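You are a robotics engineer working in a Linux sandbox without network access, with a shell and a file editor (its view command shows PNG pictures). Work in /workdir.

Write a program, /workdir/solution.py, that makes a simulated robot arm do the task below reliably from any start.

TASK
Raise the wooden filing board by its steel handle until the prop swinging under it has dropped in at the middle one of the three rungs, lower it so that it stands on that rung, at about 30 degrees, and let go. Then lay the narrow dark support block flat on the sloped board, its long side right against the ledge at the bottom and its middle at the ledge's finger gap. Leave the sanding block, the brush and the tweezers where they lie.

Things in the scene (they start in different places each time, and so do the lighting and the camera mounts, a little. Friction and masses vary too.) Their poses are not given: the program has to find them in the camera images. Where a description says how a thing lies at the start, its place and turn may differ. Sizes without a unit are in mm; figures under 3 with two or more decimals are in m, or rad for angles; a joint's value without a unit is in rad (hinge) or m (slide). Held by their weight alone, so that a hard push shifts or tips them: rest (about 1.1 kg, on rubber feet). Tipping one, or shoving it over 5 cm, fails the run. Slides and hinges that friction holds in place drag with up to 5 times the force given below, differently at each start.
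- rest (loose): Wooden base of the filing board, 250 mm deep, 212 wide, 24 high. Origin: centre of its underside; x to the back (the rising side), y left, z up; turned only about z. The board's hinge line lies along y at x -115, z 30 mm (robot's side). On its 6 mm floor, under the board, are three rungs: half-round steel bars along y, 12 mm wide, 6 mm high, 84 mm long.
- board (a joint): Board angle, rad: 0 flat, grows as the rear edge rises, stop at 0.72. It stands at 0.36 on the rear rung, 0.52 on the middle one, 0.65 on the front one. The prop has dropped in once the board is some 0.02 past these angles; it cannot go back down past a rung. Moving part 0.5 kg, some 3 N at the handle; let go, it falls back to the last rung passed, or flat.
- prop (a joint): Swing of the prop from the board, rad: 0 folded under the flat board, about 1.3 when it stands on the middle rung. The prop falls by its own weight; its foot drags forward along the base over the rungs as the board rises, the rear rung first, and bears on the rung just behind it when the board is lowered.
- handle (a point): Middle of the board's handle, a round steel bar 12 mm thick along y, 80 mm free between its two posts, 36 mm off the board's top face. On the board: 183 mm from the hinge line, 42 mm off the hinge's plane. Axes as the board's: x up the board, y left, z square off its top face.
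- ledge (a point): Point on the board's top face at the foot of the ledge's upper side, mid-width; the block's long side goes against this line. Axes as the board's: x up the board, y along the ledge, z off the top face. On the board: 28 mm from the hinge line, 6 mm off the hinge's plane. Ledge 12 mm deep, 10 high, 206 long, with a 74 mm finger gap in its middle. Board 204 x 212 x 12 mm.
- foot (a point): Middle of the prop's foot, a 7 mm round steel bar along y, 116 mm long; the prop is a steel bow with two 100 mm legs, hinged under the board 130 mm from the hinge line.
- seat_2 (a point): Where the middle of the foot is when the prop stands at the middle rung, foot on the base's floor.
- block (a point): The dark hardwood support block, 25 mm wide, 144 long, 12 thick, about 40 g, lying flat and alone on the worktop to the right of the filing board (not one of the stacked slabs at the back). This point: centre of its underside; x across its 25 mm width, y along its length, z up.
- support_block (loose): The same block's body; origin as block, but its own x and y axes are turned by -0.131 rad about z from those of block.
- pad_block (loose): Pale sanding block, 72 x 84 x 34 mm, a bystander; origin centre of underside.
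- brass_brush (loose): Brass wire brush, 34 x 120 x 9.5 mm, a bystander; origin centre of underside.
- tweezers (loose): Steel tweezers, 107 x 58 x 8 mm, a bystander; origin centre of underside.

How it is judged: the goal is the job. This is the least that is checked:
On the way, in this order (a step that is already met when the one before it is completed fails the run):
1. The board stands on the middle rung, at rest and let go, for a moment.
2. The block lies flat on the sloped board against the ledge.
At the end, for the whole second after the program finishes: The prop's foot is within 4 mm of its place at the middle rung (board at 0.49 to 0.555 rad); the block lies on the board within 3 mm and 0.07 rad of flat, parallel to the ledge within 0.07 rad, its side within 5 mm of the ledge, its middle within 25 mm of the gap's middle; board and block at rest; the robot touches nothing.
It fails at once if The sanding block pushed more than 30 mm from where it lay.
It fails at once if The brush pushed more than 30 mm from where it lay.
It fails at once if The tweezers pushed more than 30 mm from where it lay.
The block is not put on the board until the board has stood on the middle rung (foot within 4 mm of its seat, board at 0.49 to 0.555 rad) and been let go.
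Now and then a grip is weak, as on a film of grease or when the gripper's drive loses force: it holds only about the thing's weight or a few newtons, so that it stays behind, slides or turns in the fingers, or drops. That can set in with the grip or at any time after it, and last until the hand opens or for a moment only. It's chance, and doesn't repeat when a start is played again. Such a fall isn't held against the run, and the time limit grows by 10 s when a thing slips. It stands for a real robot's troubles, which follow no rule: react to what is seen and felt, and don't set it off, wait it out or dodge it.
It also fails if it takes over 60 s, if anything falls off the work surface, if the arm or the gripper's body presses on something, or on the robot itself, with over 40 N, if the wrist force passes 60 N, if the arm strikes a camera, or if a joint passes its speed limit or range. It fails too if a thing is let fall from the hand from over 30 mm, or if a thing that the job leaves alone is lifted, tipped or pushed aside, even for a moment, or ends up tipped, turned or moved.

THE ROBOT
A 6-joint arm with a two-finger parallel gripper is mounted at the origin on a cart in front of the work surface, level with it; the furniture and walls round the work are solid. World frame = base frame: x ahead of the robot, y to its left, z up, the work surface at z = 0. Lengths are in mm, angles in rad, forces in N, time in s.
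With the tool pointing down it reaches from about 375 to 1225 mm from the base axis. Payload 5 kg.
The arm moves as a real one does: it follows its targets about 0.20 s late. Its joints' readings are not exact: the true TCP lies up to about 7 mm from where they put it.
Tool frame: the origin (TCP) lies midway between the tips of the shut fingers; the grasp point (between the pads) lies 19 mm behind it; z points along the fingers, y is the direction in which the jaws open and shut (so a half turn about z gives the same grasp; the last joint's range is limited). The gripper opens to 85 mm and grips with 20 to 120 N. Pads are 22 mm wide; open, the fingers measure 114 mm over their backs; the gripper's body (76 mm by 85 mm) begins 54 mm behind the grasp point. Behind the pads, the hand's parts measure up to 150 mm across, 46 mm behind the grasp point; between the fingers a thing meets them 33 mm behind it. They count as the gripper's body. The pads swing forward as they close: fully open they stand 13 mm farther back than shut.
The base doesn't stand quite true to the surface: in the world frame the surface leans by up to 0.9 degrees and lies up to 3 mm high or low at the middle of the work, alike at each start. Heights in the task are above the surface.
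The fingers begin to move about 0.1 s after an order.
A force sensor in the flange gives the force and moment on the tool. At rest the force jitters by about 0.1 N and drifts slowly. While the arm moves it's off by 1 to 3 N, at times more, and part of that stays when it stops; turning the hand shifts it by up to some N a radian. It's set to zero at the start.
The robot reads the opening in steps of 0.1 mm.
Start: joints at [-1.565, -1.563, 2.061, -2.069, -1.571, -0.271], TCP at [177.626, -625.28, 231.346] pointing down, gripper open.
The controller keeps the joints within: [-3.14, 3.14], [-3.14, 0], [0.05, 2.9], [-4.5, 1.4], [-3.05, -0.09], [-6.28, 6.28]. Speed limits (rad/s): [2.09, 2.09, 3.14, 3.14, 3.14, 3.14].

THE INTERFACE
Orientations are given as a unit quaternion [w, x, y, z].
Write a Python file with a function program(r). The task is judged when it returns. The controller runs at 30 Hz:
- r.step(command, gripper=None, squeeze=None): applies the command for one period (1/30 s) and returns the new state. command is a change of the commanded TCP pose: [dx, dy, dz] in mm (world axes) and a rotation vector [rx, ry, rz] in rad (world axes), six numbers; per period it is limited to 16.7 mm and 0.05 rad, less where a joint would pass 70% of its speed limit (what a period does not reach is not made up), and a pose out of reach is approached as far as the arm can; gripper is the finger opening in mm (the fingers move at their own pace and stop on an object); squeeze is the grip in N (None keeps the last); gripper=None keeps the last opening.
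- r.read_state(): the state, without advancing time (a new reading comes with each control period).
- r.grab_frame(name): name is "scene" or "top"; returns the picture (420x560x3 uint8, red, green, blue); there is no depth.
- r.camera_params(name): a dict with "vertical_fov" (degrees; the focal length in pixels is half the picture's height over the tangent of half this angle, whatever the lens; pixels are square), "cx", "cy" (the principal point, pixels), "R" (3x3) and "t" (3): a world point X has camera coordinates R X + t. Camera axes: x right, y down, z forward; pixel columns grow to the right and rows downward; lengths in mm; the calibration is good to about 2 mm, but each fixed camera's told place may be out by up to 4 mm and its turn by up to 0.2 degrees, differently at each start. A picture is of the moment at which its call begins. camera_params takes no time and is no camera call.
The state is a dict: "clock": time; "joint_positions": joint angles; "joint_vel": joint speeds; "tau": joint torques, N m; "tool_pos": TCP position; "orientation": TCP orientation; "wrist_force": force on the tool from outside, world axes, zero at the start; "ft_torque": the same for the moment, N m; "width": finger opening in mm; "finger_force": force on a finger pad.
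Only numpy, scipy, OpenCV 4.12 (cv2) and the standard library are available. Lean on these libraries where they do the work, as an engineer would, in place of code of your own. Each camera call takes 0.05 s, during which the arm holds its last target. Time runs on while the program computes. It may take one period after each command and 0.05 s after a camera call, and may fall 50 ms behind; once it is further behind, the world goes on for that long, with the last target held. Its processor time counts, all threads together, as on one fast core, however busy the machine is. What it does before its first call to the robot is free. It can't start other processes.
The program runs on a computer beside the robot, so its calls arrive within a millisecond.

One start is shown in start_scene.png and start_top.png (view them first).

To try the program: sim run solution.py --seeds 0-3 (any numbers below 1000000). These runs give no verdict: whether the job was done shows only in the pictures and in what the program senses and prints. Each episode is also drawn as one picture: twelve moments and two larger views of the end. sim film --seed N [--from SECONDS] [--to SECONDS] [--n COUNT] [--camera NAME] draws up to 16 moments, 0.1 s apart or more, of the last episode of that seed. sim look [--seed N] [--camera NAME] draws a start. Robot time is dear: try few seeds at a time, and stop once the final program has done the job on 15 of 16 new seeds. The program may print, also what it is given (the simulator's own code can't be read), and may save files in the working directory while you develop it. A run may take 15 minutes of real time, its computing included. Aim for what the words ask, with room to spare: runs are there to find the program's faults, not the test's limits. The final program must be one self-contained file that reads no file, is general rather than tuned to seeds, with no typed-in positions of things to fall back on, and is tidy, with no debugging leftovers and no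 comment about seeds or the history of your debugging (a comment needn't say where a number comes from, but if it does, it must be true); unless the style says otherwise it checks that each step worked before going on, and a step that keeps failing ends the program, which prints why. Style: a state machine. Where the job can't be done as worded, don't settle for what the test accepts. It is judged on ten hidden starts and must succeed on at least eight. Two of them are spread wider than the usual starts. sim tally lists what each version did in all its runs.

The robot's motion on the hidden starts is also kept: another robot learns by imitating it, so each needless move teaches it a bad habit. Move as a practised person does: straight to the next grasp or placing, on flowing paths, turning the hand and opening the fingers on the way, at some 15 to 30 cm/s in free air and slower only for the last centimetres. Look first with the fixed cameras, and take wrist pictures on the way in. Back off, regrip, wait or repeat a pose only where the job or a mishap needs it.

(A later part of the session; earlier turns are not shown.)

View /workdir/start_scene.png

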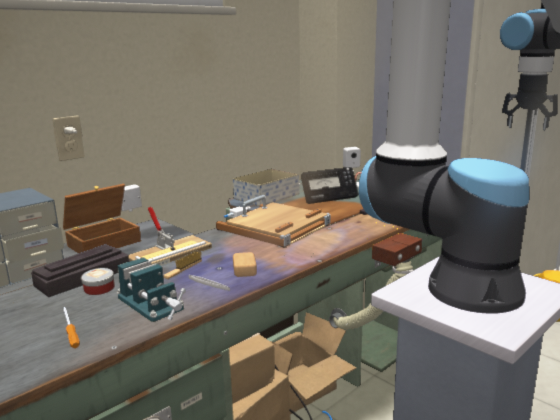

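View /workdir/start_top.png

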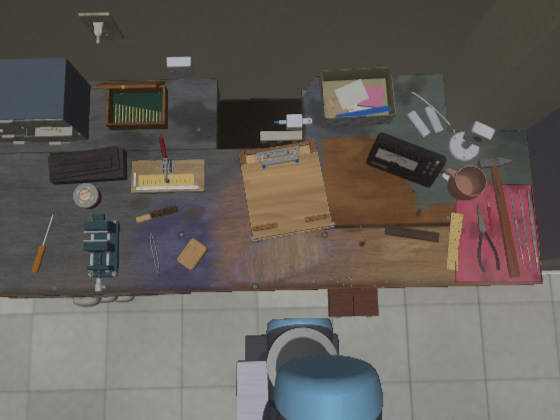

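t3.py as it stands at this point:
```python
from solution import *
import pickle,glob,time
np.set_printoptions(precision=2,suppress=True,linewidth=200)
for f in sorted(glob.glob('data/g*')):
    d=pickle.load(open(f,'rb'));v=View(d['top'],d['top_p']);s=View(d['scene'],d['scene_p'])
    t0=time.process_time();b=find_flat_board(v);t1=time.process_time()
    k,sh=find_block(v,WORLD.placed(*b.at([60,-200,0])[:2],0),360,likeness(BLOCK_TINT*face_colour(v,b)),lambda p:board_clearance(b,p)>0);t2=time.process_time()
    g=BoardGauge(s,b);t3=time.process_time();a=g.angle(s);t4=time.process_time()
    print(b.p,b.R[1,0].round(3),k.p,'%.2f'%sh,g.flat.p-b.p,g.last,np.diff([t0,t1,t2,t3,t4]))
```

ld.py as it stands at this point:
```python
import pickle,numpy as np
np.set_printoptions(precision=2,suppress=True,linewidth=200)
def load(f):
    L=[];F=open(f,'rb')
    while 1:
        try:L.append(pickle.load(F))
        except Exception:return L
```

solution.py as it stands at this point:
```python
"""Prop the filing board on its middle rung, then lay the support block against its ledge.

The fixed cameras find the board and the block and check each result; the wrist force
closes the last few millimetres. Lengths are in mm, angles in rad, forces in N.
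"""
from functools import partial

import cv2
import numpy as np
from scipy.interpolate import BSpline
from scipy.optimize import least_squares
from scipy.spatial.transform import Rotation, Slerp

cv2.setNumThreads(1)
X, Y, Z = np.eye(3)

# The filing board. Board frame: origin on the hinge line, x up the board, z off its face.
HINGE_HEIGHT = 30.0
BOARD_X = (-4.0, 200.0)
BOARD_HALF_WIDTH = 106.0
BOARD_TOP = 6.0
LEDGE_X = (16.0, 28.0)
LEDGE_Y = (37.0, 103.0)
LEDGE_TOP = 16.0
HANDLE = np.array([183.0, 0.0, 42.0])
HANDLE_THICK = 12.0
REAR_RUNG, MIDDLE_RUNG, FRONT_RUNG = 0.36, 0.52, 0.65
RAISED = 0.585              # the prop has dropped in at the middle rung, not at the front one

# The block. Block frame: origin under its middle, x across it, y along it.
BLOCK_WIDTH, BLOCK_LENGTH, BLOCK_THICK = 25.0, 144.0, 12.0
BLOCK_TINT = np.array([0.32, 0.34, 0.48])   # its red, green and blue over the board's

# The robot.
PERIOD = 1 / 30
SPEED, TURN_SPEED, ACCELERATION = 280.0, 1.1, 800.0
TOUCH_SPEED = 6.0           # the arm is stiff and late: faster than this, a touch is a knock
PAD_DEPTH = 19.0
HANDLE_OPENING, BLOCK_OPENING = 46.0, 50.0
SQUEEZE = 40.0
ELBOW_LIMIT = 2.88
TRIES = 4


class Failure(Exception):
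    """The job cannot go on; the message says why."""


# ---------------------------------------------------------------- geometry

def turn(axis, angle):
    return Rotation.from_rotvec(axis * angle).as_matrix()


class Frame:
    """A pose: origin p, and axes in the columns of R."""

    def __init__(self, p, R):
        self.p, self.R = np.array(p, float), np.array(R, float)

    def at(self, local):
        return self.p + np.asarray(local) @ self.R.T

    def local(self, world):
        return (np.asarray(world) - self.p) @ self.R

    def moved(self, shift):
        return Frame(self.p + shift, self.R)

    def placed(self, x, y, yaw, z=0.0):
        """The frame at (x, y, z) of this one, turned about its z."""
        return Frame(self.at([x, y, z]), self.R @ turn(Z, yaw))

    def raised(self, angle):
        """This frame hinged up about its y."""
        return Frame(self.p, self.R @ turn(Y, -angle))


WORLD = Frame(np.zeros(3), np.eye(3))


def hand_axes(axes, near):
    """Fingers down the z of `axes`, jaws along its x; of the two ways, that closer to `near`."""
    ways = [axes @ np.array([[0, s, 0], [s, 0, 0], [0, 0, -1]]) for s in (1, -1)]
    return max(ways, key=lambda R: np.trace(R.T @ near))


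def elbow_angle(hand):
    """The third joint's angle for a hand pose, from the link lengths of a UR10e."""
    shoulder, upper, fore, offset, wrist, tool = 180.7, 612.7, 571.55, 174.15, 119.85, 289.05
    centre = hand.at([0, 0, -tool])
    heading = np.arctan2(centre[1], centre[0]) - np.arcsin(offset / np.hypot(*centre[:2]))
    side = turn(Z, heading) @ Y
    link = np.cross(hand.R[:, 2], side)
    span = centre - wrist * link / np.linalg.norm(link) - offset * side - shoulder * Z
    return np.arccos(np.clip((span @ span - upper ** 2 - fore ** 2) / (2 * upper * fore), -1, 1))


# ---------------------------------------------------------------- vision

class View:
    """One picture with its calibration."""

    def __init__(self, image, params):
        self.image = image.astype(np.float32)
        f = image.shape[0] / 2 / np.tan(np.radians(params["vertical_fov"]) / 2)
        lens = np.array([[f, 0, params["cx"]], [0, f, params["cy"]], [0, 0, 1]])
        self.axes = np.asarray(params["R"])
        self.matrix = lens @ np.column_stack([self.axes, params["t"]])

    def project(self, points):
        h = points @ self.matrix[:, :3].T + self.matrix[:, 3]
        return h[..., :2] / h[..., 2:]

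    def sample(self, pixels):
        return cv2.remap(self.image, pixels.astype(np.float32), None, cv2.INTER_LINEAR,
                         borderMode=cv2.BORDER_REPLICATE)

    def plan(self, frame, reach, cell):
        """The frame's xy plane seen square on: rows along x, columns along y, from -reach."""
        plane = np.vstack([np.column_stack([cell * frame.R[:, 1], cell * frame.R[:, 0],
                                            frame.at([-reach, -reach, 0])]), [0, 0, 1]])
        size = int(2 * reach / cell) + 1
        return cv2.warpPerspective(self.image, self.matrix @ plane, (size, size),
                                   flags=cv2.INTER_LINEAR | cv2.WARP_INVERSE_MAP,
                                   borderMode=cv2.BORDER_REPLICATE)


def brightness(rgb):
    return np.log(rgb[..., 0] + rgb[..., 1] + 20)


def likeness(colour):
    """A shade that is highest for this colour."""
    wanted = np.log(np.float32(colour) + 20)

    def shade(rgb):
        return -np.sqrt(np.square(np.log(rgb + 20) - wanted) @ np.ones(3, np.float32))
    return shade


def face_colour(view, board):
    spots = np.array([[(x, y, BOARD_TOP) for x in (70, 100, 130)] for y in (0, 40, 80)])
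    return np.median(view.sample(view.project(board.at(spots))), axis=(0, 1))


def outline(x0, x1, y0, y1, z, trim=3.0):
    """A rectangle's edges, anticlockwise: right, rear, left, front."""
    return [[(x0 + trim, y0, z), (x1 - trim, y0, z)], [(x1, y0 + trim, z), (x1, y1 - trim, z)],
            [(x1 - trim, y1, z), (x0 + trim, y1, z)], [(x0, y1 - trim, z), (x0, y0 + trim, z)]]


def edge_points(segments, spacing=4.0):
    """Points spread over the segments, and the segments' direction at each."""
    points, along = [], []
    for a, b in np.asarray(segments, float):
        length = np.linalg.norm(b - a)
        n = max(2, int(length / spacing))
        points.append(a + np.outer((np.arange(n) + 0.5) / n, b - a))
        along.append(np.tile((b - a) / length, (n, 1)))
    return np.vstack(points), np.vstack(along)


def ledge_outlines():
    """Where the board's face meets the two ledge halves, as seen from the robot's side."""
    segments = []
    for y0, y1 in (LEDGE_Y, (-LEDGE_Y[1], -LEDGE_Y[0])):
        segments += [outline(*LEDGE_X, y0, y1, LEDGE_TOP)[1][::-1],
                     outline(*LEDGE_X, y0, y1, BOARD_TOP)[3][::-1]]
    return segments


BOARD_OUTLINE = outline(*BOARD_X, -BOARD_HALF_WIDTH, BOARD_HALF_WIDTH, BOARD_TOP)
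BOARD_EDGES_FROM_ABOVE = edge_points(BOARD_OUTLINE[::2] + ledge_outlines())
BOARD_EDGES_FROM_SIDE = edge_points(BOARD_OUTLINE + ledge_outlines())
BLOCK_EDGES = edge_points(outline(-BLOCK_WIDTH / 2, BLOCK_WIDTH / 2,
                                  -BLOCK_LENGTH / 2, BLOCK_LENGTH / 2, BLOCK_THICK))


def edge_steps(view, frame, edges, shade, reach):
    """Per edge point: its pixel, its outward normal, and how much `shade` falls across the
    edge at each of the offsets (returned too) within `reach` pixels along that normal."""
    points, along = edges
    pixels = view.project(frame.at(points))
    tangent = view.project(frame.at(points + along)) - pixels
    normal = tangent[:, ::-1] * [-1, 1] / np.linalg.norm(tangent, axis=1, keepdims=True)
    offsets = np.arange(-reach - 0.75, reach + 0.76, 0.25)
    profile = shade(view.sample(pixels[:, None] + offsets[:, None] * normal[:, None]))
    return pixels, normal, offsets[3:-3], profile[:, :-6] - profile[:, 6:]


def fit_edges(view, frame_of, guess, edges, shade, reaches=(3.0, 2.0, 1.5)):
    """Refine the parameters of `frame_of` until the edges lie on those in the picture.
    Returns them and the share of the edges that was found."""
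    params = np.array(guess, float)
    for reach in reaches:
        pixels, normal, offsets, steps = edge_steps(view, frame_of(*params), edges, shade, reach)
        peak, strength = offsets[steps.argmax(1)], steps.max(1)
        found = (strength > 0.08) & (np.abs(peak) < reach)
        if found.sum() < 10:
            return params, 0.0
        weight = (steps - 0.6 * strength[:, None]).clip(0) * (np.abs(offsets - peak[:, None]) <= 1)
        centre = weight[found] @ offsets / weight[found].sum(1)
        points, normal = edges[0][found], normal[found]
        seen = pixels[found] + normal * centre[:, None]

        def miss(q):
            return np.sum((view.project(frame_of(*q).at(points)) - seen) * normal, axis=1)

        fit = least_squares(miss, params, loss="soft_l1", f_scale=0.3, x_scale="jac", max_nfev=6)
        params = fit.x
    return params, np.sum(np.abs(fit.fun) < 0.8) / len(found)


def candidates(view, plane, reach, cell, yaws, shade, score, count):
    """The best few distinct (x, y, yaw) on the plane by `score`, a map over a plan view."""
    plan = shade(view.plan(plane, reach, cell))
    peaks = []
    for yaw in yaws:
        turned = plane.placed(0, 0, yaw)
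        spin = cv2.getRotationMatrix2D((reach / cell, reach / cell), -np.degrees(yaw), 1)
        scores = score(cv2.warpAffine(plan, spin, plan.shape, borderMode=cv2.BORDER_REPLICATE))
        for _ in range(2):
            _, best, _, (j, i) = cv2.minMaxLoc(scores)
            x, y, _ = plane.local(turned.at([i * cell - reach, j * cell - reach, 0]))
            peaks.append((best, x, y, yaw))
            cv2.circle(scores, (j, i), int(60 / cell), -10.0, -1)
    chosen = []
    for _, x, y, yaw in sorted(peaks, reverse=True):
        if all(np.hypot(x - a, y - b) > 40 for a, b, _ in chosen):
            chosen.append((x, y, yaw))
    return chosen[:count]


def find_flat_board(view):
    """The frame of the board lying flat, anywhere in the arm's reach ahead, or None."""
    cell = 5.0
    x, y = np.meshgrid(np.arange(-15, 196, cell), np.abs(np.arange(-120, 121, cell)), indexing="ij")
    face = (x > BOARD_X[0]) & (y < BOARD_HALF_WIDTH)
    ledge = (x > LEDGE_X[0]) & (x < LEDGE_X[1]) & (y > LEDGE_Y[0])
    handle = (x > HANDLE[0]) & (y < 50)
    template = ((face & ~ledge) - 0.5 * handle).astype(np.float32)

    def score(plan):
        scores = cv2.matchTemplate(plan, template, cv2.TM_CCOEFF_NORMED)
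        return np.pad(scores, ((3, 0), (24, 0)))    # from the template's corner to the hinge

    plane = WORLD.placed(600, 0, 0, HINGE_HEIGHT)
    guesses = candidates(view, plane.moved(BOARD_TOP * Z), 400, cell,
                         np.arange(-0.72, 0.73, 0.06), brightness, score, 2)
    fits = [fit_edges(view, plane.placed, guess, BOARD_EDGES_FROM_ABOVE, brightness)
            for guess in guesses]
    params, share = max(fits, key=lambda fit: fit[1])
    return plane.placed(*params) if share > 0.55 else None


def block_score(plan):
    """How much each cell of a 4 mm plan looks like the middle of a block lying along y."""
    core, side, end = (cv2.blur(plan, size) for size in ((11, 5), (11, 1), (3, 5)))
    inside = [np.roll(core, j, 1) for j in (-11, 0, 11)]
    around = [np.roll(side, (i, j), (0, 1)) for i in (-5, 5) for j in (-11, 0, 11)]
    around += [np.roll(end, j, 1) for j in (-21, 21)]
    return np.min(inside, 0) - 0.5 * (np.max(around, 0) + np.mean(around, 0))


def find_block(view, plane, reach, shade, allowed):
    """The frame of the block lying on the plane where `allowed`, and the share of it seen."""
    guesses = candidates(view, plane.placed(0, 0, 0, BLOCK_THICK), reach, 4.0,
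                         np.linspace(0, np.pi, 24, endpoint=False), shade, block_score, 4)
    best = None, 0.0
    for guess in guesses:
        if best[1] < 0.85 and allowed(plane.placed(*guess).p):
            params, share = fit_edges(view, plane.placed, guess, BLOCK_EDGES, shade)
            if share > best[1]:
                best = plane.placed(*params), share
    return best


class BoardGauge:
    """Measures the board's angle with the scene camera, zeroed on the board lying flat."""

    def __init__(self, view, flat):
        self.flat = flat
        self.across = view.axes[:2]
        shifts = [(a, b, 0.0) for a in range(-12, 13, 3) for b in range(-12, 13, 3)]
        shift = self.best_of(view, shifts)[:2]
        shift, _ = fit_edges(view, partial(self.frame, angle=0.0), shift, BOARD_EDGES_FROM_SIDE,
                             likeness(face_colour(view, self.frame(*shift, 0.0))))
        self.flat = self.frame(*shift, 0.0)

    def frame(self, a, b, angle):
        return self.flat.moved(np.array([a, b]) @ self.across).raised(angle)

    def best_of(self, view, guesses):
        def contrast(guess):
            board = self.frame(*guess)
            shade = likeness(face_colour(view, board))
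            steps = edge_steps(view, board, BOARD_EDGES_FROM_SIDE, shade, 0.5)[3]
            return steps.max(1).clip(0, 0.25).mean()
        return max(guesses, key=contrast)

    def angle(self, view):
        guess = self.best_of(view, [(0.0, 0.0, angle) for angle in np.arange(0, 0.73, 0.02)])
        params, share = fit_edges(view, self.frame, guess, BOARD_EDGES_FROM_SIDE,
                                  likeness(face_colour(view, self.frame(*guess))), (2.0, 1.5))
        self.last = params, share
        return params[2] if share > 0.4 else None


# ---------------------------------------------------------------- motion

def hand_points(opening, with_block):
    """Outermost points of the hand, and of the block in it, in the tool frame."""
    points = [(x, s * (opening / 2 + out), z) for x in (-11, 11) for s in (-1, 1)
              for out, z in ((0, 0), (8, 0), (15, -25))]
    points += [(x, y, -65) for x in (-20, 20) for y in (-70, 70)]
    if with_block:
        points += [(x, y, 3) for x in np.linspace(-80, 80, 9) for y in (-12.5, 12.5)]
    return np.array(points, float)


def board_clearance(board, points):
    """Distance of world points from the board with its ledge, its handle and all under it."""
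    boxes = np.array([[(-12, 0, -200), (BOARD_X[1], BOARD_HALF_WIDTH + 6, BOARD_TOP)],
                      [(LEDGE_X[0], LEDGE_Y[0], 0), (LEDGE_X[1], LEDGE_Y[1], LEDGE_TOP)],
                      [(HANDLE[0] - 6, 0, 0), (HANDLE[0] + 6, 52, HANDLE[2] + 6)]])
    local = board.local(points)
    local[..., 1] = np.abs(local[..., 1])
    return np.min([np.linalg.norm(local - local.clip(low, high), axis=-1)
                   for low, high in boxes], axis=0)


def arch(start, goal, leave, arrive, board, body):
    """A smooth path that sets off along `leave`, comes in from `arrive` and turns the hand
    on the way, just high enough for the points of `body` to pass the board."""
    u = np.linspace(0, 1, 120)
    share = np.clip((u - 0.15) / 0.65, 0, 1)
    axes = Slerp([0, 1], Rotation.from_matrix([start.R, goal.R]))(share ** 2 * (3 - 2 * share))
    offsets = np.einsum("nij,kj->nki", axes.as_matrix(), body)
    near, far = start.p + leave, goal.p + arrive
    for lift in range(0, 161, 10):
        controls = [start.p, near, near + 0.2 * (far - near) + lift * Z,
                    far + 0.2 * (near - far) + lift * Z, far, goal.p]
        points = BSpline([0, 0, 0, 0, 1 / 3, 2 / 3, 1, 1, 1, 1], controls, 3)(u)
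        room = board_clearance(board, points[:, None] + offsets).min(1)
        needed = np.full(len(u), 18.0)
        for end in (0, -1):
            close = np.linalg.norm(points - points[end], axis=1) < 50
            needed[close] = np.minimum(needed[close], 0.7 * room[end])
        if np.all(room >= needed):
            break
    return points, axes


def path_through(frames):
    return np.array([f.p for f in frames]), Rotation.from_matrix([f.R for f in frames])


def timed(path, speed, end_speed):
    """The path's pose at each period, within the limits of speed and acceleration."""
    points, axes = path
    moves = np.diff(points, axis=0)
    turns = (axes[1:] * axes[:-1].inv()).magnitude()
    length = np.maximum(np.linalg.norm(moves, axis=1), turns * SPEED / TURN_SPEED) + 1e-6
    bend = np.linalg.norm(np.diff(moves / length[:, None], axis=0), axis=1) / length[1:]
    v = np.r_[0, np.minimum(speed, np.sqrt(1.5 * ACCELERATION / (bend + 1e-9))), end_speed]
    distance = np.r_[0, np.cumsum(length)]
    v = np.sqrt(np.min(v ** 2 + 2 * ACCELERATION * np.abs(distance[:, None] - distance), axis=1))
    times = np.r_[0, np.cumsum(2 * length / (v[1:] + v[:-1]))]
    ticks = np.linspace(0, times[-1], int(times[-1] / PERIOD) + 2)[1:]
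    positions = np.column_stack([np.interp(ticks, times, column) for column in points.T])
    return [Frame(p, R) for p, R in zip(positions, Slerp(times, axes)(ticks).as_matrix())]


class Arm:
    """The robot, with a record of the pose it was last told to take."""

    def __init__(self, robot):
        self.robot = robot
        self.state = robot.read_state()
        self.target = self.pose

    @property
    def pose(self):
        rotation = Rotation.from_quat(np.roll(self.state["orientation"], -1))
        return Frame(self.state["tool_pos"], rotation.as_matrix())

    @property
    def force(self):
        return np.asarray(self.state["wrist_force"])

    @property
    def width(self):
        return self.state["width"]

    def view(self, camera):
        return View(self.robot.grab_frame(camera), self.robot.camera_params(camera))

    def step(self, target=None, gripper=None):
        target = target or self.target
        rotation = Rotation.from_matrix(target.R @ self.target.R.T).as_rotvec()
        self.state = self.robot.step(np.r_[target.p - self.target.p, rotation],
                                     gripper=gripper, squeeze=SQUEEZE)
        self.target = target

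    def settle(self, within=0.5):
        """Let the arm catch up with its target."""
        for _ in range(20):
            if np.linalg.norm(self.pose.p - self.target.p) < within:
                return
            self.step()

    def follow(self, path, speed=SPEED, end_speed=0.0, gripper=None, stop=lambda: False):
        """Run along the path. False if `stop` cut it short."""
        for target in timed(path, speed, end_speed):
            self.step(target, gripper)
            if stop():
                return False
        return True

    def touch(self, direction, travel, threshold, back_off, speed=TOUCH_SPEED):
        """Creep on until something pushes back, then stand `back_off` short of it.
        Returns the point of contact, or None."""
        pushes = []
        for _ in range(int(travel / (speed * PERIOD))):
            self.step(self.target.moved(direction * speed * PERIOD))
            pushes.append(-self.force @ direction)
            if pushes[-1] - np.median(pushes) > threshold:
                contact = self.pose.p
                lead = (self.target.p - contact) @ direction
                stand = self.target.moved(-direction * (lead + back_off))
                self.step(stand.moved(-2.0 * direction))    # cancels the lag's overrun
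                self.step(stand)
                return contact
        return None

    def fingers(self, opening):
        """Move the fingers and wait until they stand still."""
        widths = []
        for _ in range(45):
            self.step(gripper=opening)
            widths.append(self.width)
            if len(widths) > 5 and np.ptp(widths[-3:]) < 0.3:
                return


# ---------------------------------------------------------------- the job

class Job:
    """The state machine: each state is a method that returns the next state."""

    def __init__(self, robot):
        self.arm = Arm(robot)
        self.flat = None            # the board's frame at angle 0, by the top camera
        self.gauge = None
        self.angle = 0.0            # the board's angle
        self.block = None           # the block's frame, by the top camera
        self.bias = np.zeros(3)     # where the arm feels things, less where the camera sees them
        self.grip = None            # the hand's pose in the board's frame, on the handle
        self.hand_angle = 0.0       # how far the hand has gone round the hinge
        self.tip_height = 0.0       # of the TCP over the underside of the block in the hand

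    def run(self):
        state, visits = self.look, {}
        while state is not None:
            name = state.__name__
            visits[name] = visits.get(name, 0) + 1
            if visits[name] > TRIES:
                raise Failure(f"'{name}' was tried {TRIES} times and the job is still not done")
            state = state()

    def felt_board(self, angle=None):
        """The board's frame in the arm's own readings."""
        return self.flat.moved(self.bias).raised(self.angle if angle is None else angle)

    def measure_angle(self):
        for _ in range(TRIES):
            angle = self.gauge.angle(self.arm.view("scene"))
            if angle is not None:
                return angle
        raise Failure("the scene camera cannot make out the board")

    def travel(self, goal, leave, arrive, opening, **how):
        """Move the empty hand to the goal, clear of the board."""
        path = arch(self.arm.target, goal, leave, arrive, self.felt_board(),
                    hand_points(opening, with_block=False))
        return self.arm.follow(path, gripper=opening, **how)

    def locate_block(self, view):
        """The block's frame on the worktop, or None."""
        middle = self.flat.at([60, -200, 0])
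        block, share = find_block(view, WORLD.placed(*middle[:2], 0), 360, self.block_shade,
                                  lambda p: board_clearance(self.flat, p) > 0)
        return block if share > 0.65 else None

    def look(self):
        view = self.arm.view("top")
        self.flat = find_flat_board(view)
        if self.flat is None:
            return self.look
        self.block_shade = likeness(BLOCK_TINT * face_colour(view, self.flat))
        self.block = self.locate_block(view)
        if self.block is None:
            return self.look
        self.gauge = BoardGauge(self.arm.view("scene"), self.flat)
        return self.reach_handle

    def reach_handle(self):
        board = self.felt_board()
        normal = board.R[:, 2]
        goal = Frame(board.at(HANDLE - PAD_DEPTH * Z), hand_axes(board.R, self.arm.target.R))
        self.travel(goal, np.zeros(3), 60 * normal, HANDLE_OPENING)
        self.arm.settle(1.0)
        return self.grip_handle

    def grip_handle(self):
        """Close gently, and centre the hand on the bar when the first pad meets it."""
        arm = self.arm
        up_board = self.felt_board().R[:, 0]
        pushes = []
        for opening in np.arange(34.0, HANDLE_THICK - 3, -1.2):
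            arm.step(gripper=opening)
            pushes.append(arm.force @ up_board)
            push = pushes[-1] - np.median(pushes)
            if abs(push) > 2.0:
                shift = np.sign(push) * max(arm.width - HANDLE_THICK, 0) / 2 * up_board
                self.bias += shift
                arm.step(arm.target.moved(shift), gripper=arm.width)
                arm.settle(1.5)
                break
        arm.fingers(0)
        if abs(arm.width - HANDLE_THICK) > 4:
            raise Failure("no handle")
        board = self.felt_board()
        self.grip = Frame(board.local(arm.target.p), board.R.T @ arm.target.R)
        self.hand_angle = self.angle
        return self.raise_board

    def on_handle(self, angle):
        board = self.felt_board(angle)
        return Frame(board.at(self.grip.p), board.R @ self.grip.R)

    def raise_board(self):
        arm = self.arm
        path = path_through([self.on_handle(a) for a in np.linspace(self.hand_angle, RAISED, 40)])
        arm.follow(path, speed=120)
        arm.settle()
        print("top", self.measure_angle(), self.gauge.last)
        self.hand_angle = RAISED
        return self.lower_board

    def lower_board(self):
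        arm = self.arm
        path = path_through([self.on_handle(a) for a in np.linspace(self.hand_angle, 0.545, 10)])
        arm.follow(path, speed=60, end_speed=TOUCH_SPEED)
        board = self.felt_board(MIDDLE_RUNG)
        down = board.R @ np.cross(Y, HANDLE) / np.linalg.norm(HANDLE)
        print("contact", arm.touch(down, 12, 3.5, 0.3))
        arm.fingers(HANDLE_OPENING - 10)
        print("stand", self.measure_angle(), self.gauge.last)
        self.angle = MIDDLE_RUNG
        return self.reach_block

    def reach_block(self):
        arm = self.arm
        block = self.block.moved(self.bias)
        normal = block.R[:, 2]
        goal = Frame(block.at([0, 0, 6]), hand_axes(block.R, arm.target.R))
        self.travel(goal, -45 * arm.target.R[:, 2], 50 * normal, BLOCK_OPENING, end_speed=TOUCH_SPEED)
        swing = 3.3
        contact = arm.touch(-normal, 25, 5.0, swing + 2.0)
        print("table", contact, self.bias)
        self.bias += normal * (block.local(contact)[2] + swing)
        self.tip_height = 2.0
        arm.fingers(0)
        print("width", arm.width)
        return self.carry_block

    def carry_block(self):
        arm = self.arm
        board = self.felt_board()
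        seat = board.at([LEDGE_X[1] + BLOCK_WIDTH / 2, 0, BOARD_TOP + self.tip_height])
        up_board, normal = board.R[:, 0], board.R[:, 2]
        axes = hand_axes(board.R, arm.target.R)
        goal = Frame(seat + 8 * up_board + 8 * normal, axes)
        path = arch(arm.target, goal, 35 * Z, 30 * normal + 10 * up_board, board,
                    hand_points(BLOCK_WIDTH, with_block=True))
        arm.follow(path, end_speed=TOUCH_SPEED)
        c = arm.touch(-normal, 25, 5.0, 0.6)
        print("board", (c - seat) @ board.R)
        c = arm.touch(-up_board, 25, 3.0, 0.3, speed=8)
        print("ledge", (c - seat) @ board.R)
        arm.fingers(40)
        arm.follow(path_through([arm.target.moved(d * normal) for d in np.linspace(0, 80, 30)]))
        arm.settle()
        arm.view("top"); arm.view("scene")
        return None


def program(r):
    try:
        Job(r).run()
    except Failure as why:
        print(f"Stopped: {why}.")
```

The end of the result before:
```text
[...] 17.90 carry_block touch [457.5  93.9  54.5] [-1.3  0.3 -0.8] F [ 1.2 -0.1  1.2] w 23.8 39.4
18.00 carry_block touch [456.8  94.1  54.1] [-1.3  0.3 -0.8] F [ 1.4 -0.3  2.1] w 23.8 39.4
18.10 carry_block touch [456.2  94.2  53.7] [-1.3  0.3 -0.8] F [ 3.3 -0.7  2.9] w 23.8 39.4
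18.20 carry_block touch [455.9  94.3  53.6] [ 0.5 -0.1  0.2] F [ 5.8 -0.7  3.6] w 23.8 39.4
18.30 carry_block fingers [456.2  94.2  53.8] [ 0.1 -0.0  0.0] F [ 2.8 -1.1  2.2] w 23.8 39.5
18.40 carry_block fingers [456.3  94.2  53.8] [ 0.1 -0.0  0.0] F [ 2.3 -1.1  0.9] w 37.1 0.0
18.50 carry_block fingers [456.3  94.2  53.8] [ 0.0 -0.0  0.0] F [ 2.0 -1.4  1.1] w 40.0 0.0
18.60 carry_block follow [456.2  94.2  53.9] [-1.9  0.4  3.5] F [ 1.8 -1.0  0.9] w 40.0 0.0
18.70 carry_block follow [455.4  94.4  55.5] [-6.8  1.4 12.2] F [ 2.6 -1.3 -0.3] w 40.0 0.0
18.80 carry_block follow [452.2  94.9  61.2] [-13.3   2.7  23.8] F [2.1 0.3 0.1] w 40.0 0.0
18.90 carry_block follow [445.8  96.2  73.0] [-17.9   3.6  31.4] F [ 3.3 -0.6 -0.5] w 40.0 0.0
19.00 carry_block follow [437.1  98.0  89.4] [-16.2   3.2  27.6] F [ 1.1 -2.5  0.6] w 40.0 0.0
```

```bash
cd /workdir; python3 - <<'E'
s=open('solution.py').read()
# ---- vision
s=s.replace('''def likeness(colour):''','''def darkness(rgb):
    return -np.log(rgb[..., 0] + 10)


def likeness(colour):''')
s=s.replace('''            return np.sum((view.project(frame_of(*q).at(points)) - seen) * normal, axis=1)

        fit = least_squares(miss, params, loss="soft_l1", f_scale=0.3, x_scale="jac", max_nfev=6)
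        params = fit.x
    return params, np.sum(np.abs(fit.fun) < 0.8) / len(found)''','''            return np.sum((view.project(frame_of(*q).at(points)) - seen) * normal, axis=1)

        # The faint pull towards the guess holds what the visible edges leave free.
        params = least_squares(lambda q: np.r_[miss(q), 0.02 * (q - guess)], params,
                               loss="soft_l1", f_scale=0.3, x_scale="jac", max_nfev=6).x
    return params, np.sum(np.abs(miss(params)) < 0.8) / len(found)''')
a=s.index('def find_block(');b=s.index('class BoardGauge')
s=s[:a]+'''def resting_frame(board, x, y, yaw):
    """How a block lies whose middle is over (x, y): as low as worktop and board let it."""
    spots = np.array([(u, v, 0) for u in (-11, 0, 11) for v in np.linspace(-70, 70, 21)])
    level = WORLD.placed(x, y, yaw)
    local = board.local(level.at(spots))
    up = board.R[2]
    heights = np.zeros(len(spots))
    for (x0, x1), (y0, y1), top in ((BOARD_X, (0, BOARD_HALF_WIDTH), BOARD_TOP),
                                    (LEDGE_X, LEDGE_Y, LEDGE_TOP)):
        rise = (top - local[:, 2]) / up[2]
        along, side = local[:, 0] + rise * up[0], np.abs(local[:, 1])
        over = (x0 < along) & (along < x1) & (y0 <= side) & (side < y1)
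        heights[over] = rise[over]
    rows = np.column_stack([spots[:, :2], np.ones(len(spots))])
    across, along, height = linprog([0, 0, 1], -rows, -heights, bounds=(None, None)).x
    normal, length = np.array([-across, -along, 1]), np.array([0, 1, along])
    axes = np.column_stack([np.cross(length, normal), length, normal])
    return Frame([x, y, height], level.R @ (axes / np.linalg.norm(axes, axis=0)))


def fit_block(view, guess, colour):
    """The block's frame near the guess, in the same plane, and the share of its edges seen."""
    params, share = fit_edges(view, guess.placed, np.zeros(3), BLOCK_EDGES, darkness)
    block = guess.placed(*params)
    spots = np.array([[(0, y, BLOCK_THICK) for y in range(-60, 61, 10)]])
    alike = np.median(likeness(colour)(view.sample(view.project(block.at(spots))))) > -0.5
    return block, share * alike


def find_block(view, plane, reach, colour, rest):
    """The best block seen on the plane, and the share of its edges seen. `rest` turns a
    frame on the plane into the frame in which a block seen there would lie."""
    best = None, 0.0
    for guess in candidates(view, plane.placed(0, 0, 0, BLOCK_THICK), reach, 4.0,
                            np.linspace(0, np.pi, 24, endpoint=False),
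                            likeness(colour), block_score, 3):
        best = max(best, fit_block(view, rest(plane.placed(*guess)), colour), key=lambda b: b[1])
        if best[1] > 0.85:
            break
    return best


'''+s[b:]
s=s.replace("import least_squares","import least_squares, linprog")
open('solution.py','w').write(s)
E
sed -i 's/360,likeness.*>0)/360,BLOCK_TINT*face_colour(v,b),lambda f:f)/' t3.py; python3 t3.py | cut -c1-80
cat > t5.py <<'E'
from solution import *
from ld import *
L=load('logs/596_5553.pkl');I=[s for s in L if 'im' in s]
v=View(I[0]['im'],I[0]['p']);b=find_flat_board(v);col=BLOCK_TINT*face_colour(v,b)
g=BoardGauge(View(I[1]['im'],I[1]['p']),b)
ims=[]
for s in (I[1],I[2],I[3]):
    w=View(s['im'],s['p']);g.angle(w);f=g.frame(*g.last[0])
    im=cv2.resize(s['im'][150:270,200:360],None,fx=4,fy=4,interpolation=cv2.INTER_CUBIC)
    for p in w.project(f.at(BOARD_EDGES_FROM_SIDE[0])):cv2.circle(im,tuple(((p-[200,150]+.5)*4).astype(int)),1,(0,255,0),-1)
    ims.append(im)
cv2.imwrite('v.png',np.hstack(ims)[...,::-1])
s=I[4];w=View(s['im'],s['p'])
q,sh=fit_edges(w,lambda *q:b.placed(*q).raised(.52),np.zeros(3),BOARD_EDGES_FROM_ABOVE,brightness);print(q,sh)
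B=b.placed(*q).raised(.52)
k,sh=fit_block(w,B.placed(40.5,0,0,6),col);print(B.local(k.p),(B.R.T@k.R)[1,0],sh)
E
python3 t5.py
```

View /workdir/v.png

```text
[430.9   99.22  30.  ] -0.194 [ 447.45 -112.91    0.  ] 0.99 [-5.87 -3.41 -5.64]
[434.5   63.76  30.  ] 0.178 [ 478.93 -262.7     0.  ] 1.00 [ 0.25  1.72 -2.99] 
[447.19 117.54  30.  ] -0.164 [ 450.1  -202.28    0.  ] 1.00 [  3.22   8.45 -10.
[455.12 -26.07  30.  ] 0.034 [ 401.85 -215.95    0.  ] 1.00 [ 4.28  4.59 -0.  ] 
[433.3   63.69  30.  ] -0.167 [ 450.54 -168.41    0.  ] 0.97 [0.54 0.52 0.09] (a
[458.04  21.88  30.  ] -0.087 [ 404.65 -296.2     0.  ] 1.00 [ 2.84  3.35 -0.62]
[418.69  37.58  30.  ] -0.046 [ 402.74 -273.68    0.  ] 1.00 [5.57 5.42 0.93] (a
[433.56  95.64  30.  ] -0.107 [ 505.65 -317.85    0.  ] 1.00 [-0.39  1.07 -3.37]
[480.59  27.09  30.  ] 0.109 [ 462.53 -160.76    0.  ] 0.97 [-2.32  0.09 -5.6 ] 
[477.48  32.88  30.  ] 0.115 [ 504.94 -295.83    0.  ] 0.91 [0.62 0.18 1.06] (ar
[444.27  67.49  30.  ] -0.14 [ 525.71 -237.6     0.  ] 0.96 [-1.39 -0.85 -1.37] 
[436.58 116.29  30.  ] -0.131 [ 465.69 -204.27    0.  ] 0.95 [-1.57 -1.33 -0.54]
[463.15  83.39  30.  ] -0.094 [ 466.27 -214.71    0.  ] 0.97 [-5.53 -4.67 -2.11]
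[433.41 120.98  30.  ] -0.186 [ 430.37 -223.56    0.  ] 0.96 [ 8.16 10.74 -3.94]
[426.26  71.63  30.  ] 0.149 [ 516.07 -147.48    0.  ] 0.93 [ 0.82  1.23 -0.74] 
[459.22  71.51  30.  ] -0.06 [ 423.8  -255.63    0.  ] 1.00 [ 2.91  7.16 -8.24] 
[423.13  41.98  30.  ] -0.053 [ 501.82 -315.87    0.  ] 0.71 [ 5.59  6.47 -0.73]
[432.62 121.24  30.  ] -0.182 [ 486.54 -186.58    0.  ] 0.91 [-4.16 -2.37 -4.5 ]
[450.53  98.89  30.  ] -0.166 [ 399.19 -289.3     0.  ] 1.00 [-4.85 -3.41 -3.68]
[427.05 113.99  30.  ] -0.176 [ 420.14 -136.29    0.  ] 1.00 [-2.61 -1.57 -2.59]
[-0.93  0.53 -0.  ] 0.7531645569620253
[47.02  1.32  6.  ] 0.0016894506495220437 0.9210526315789473
```

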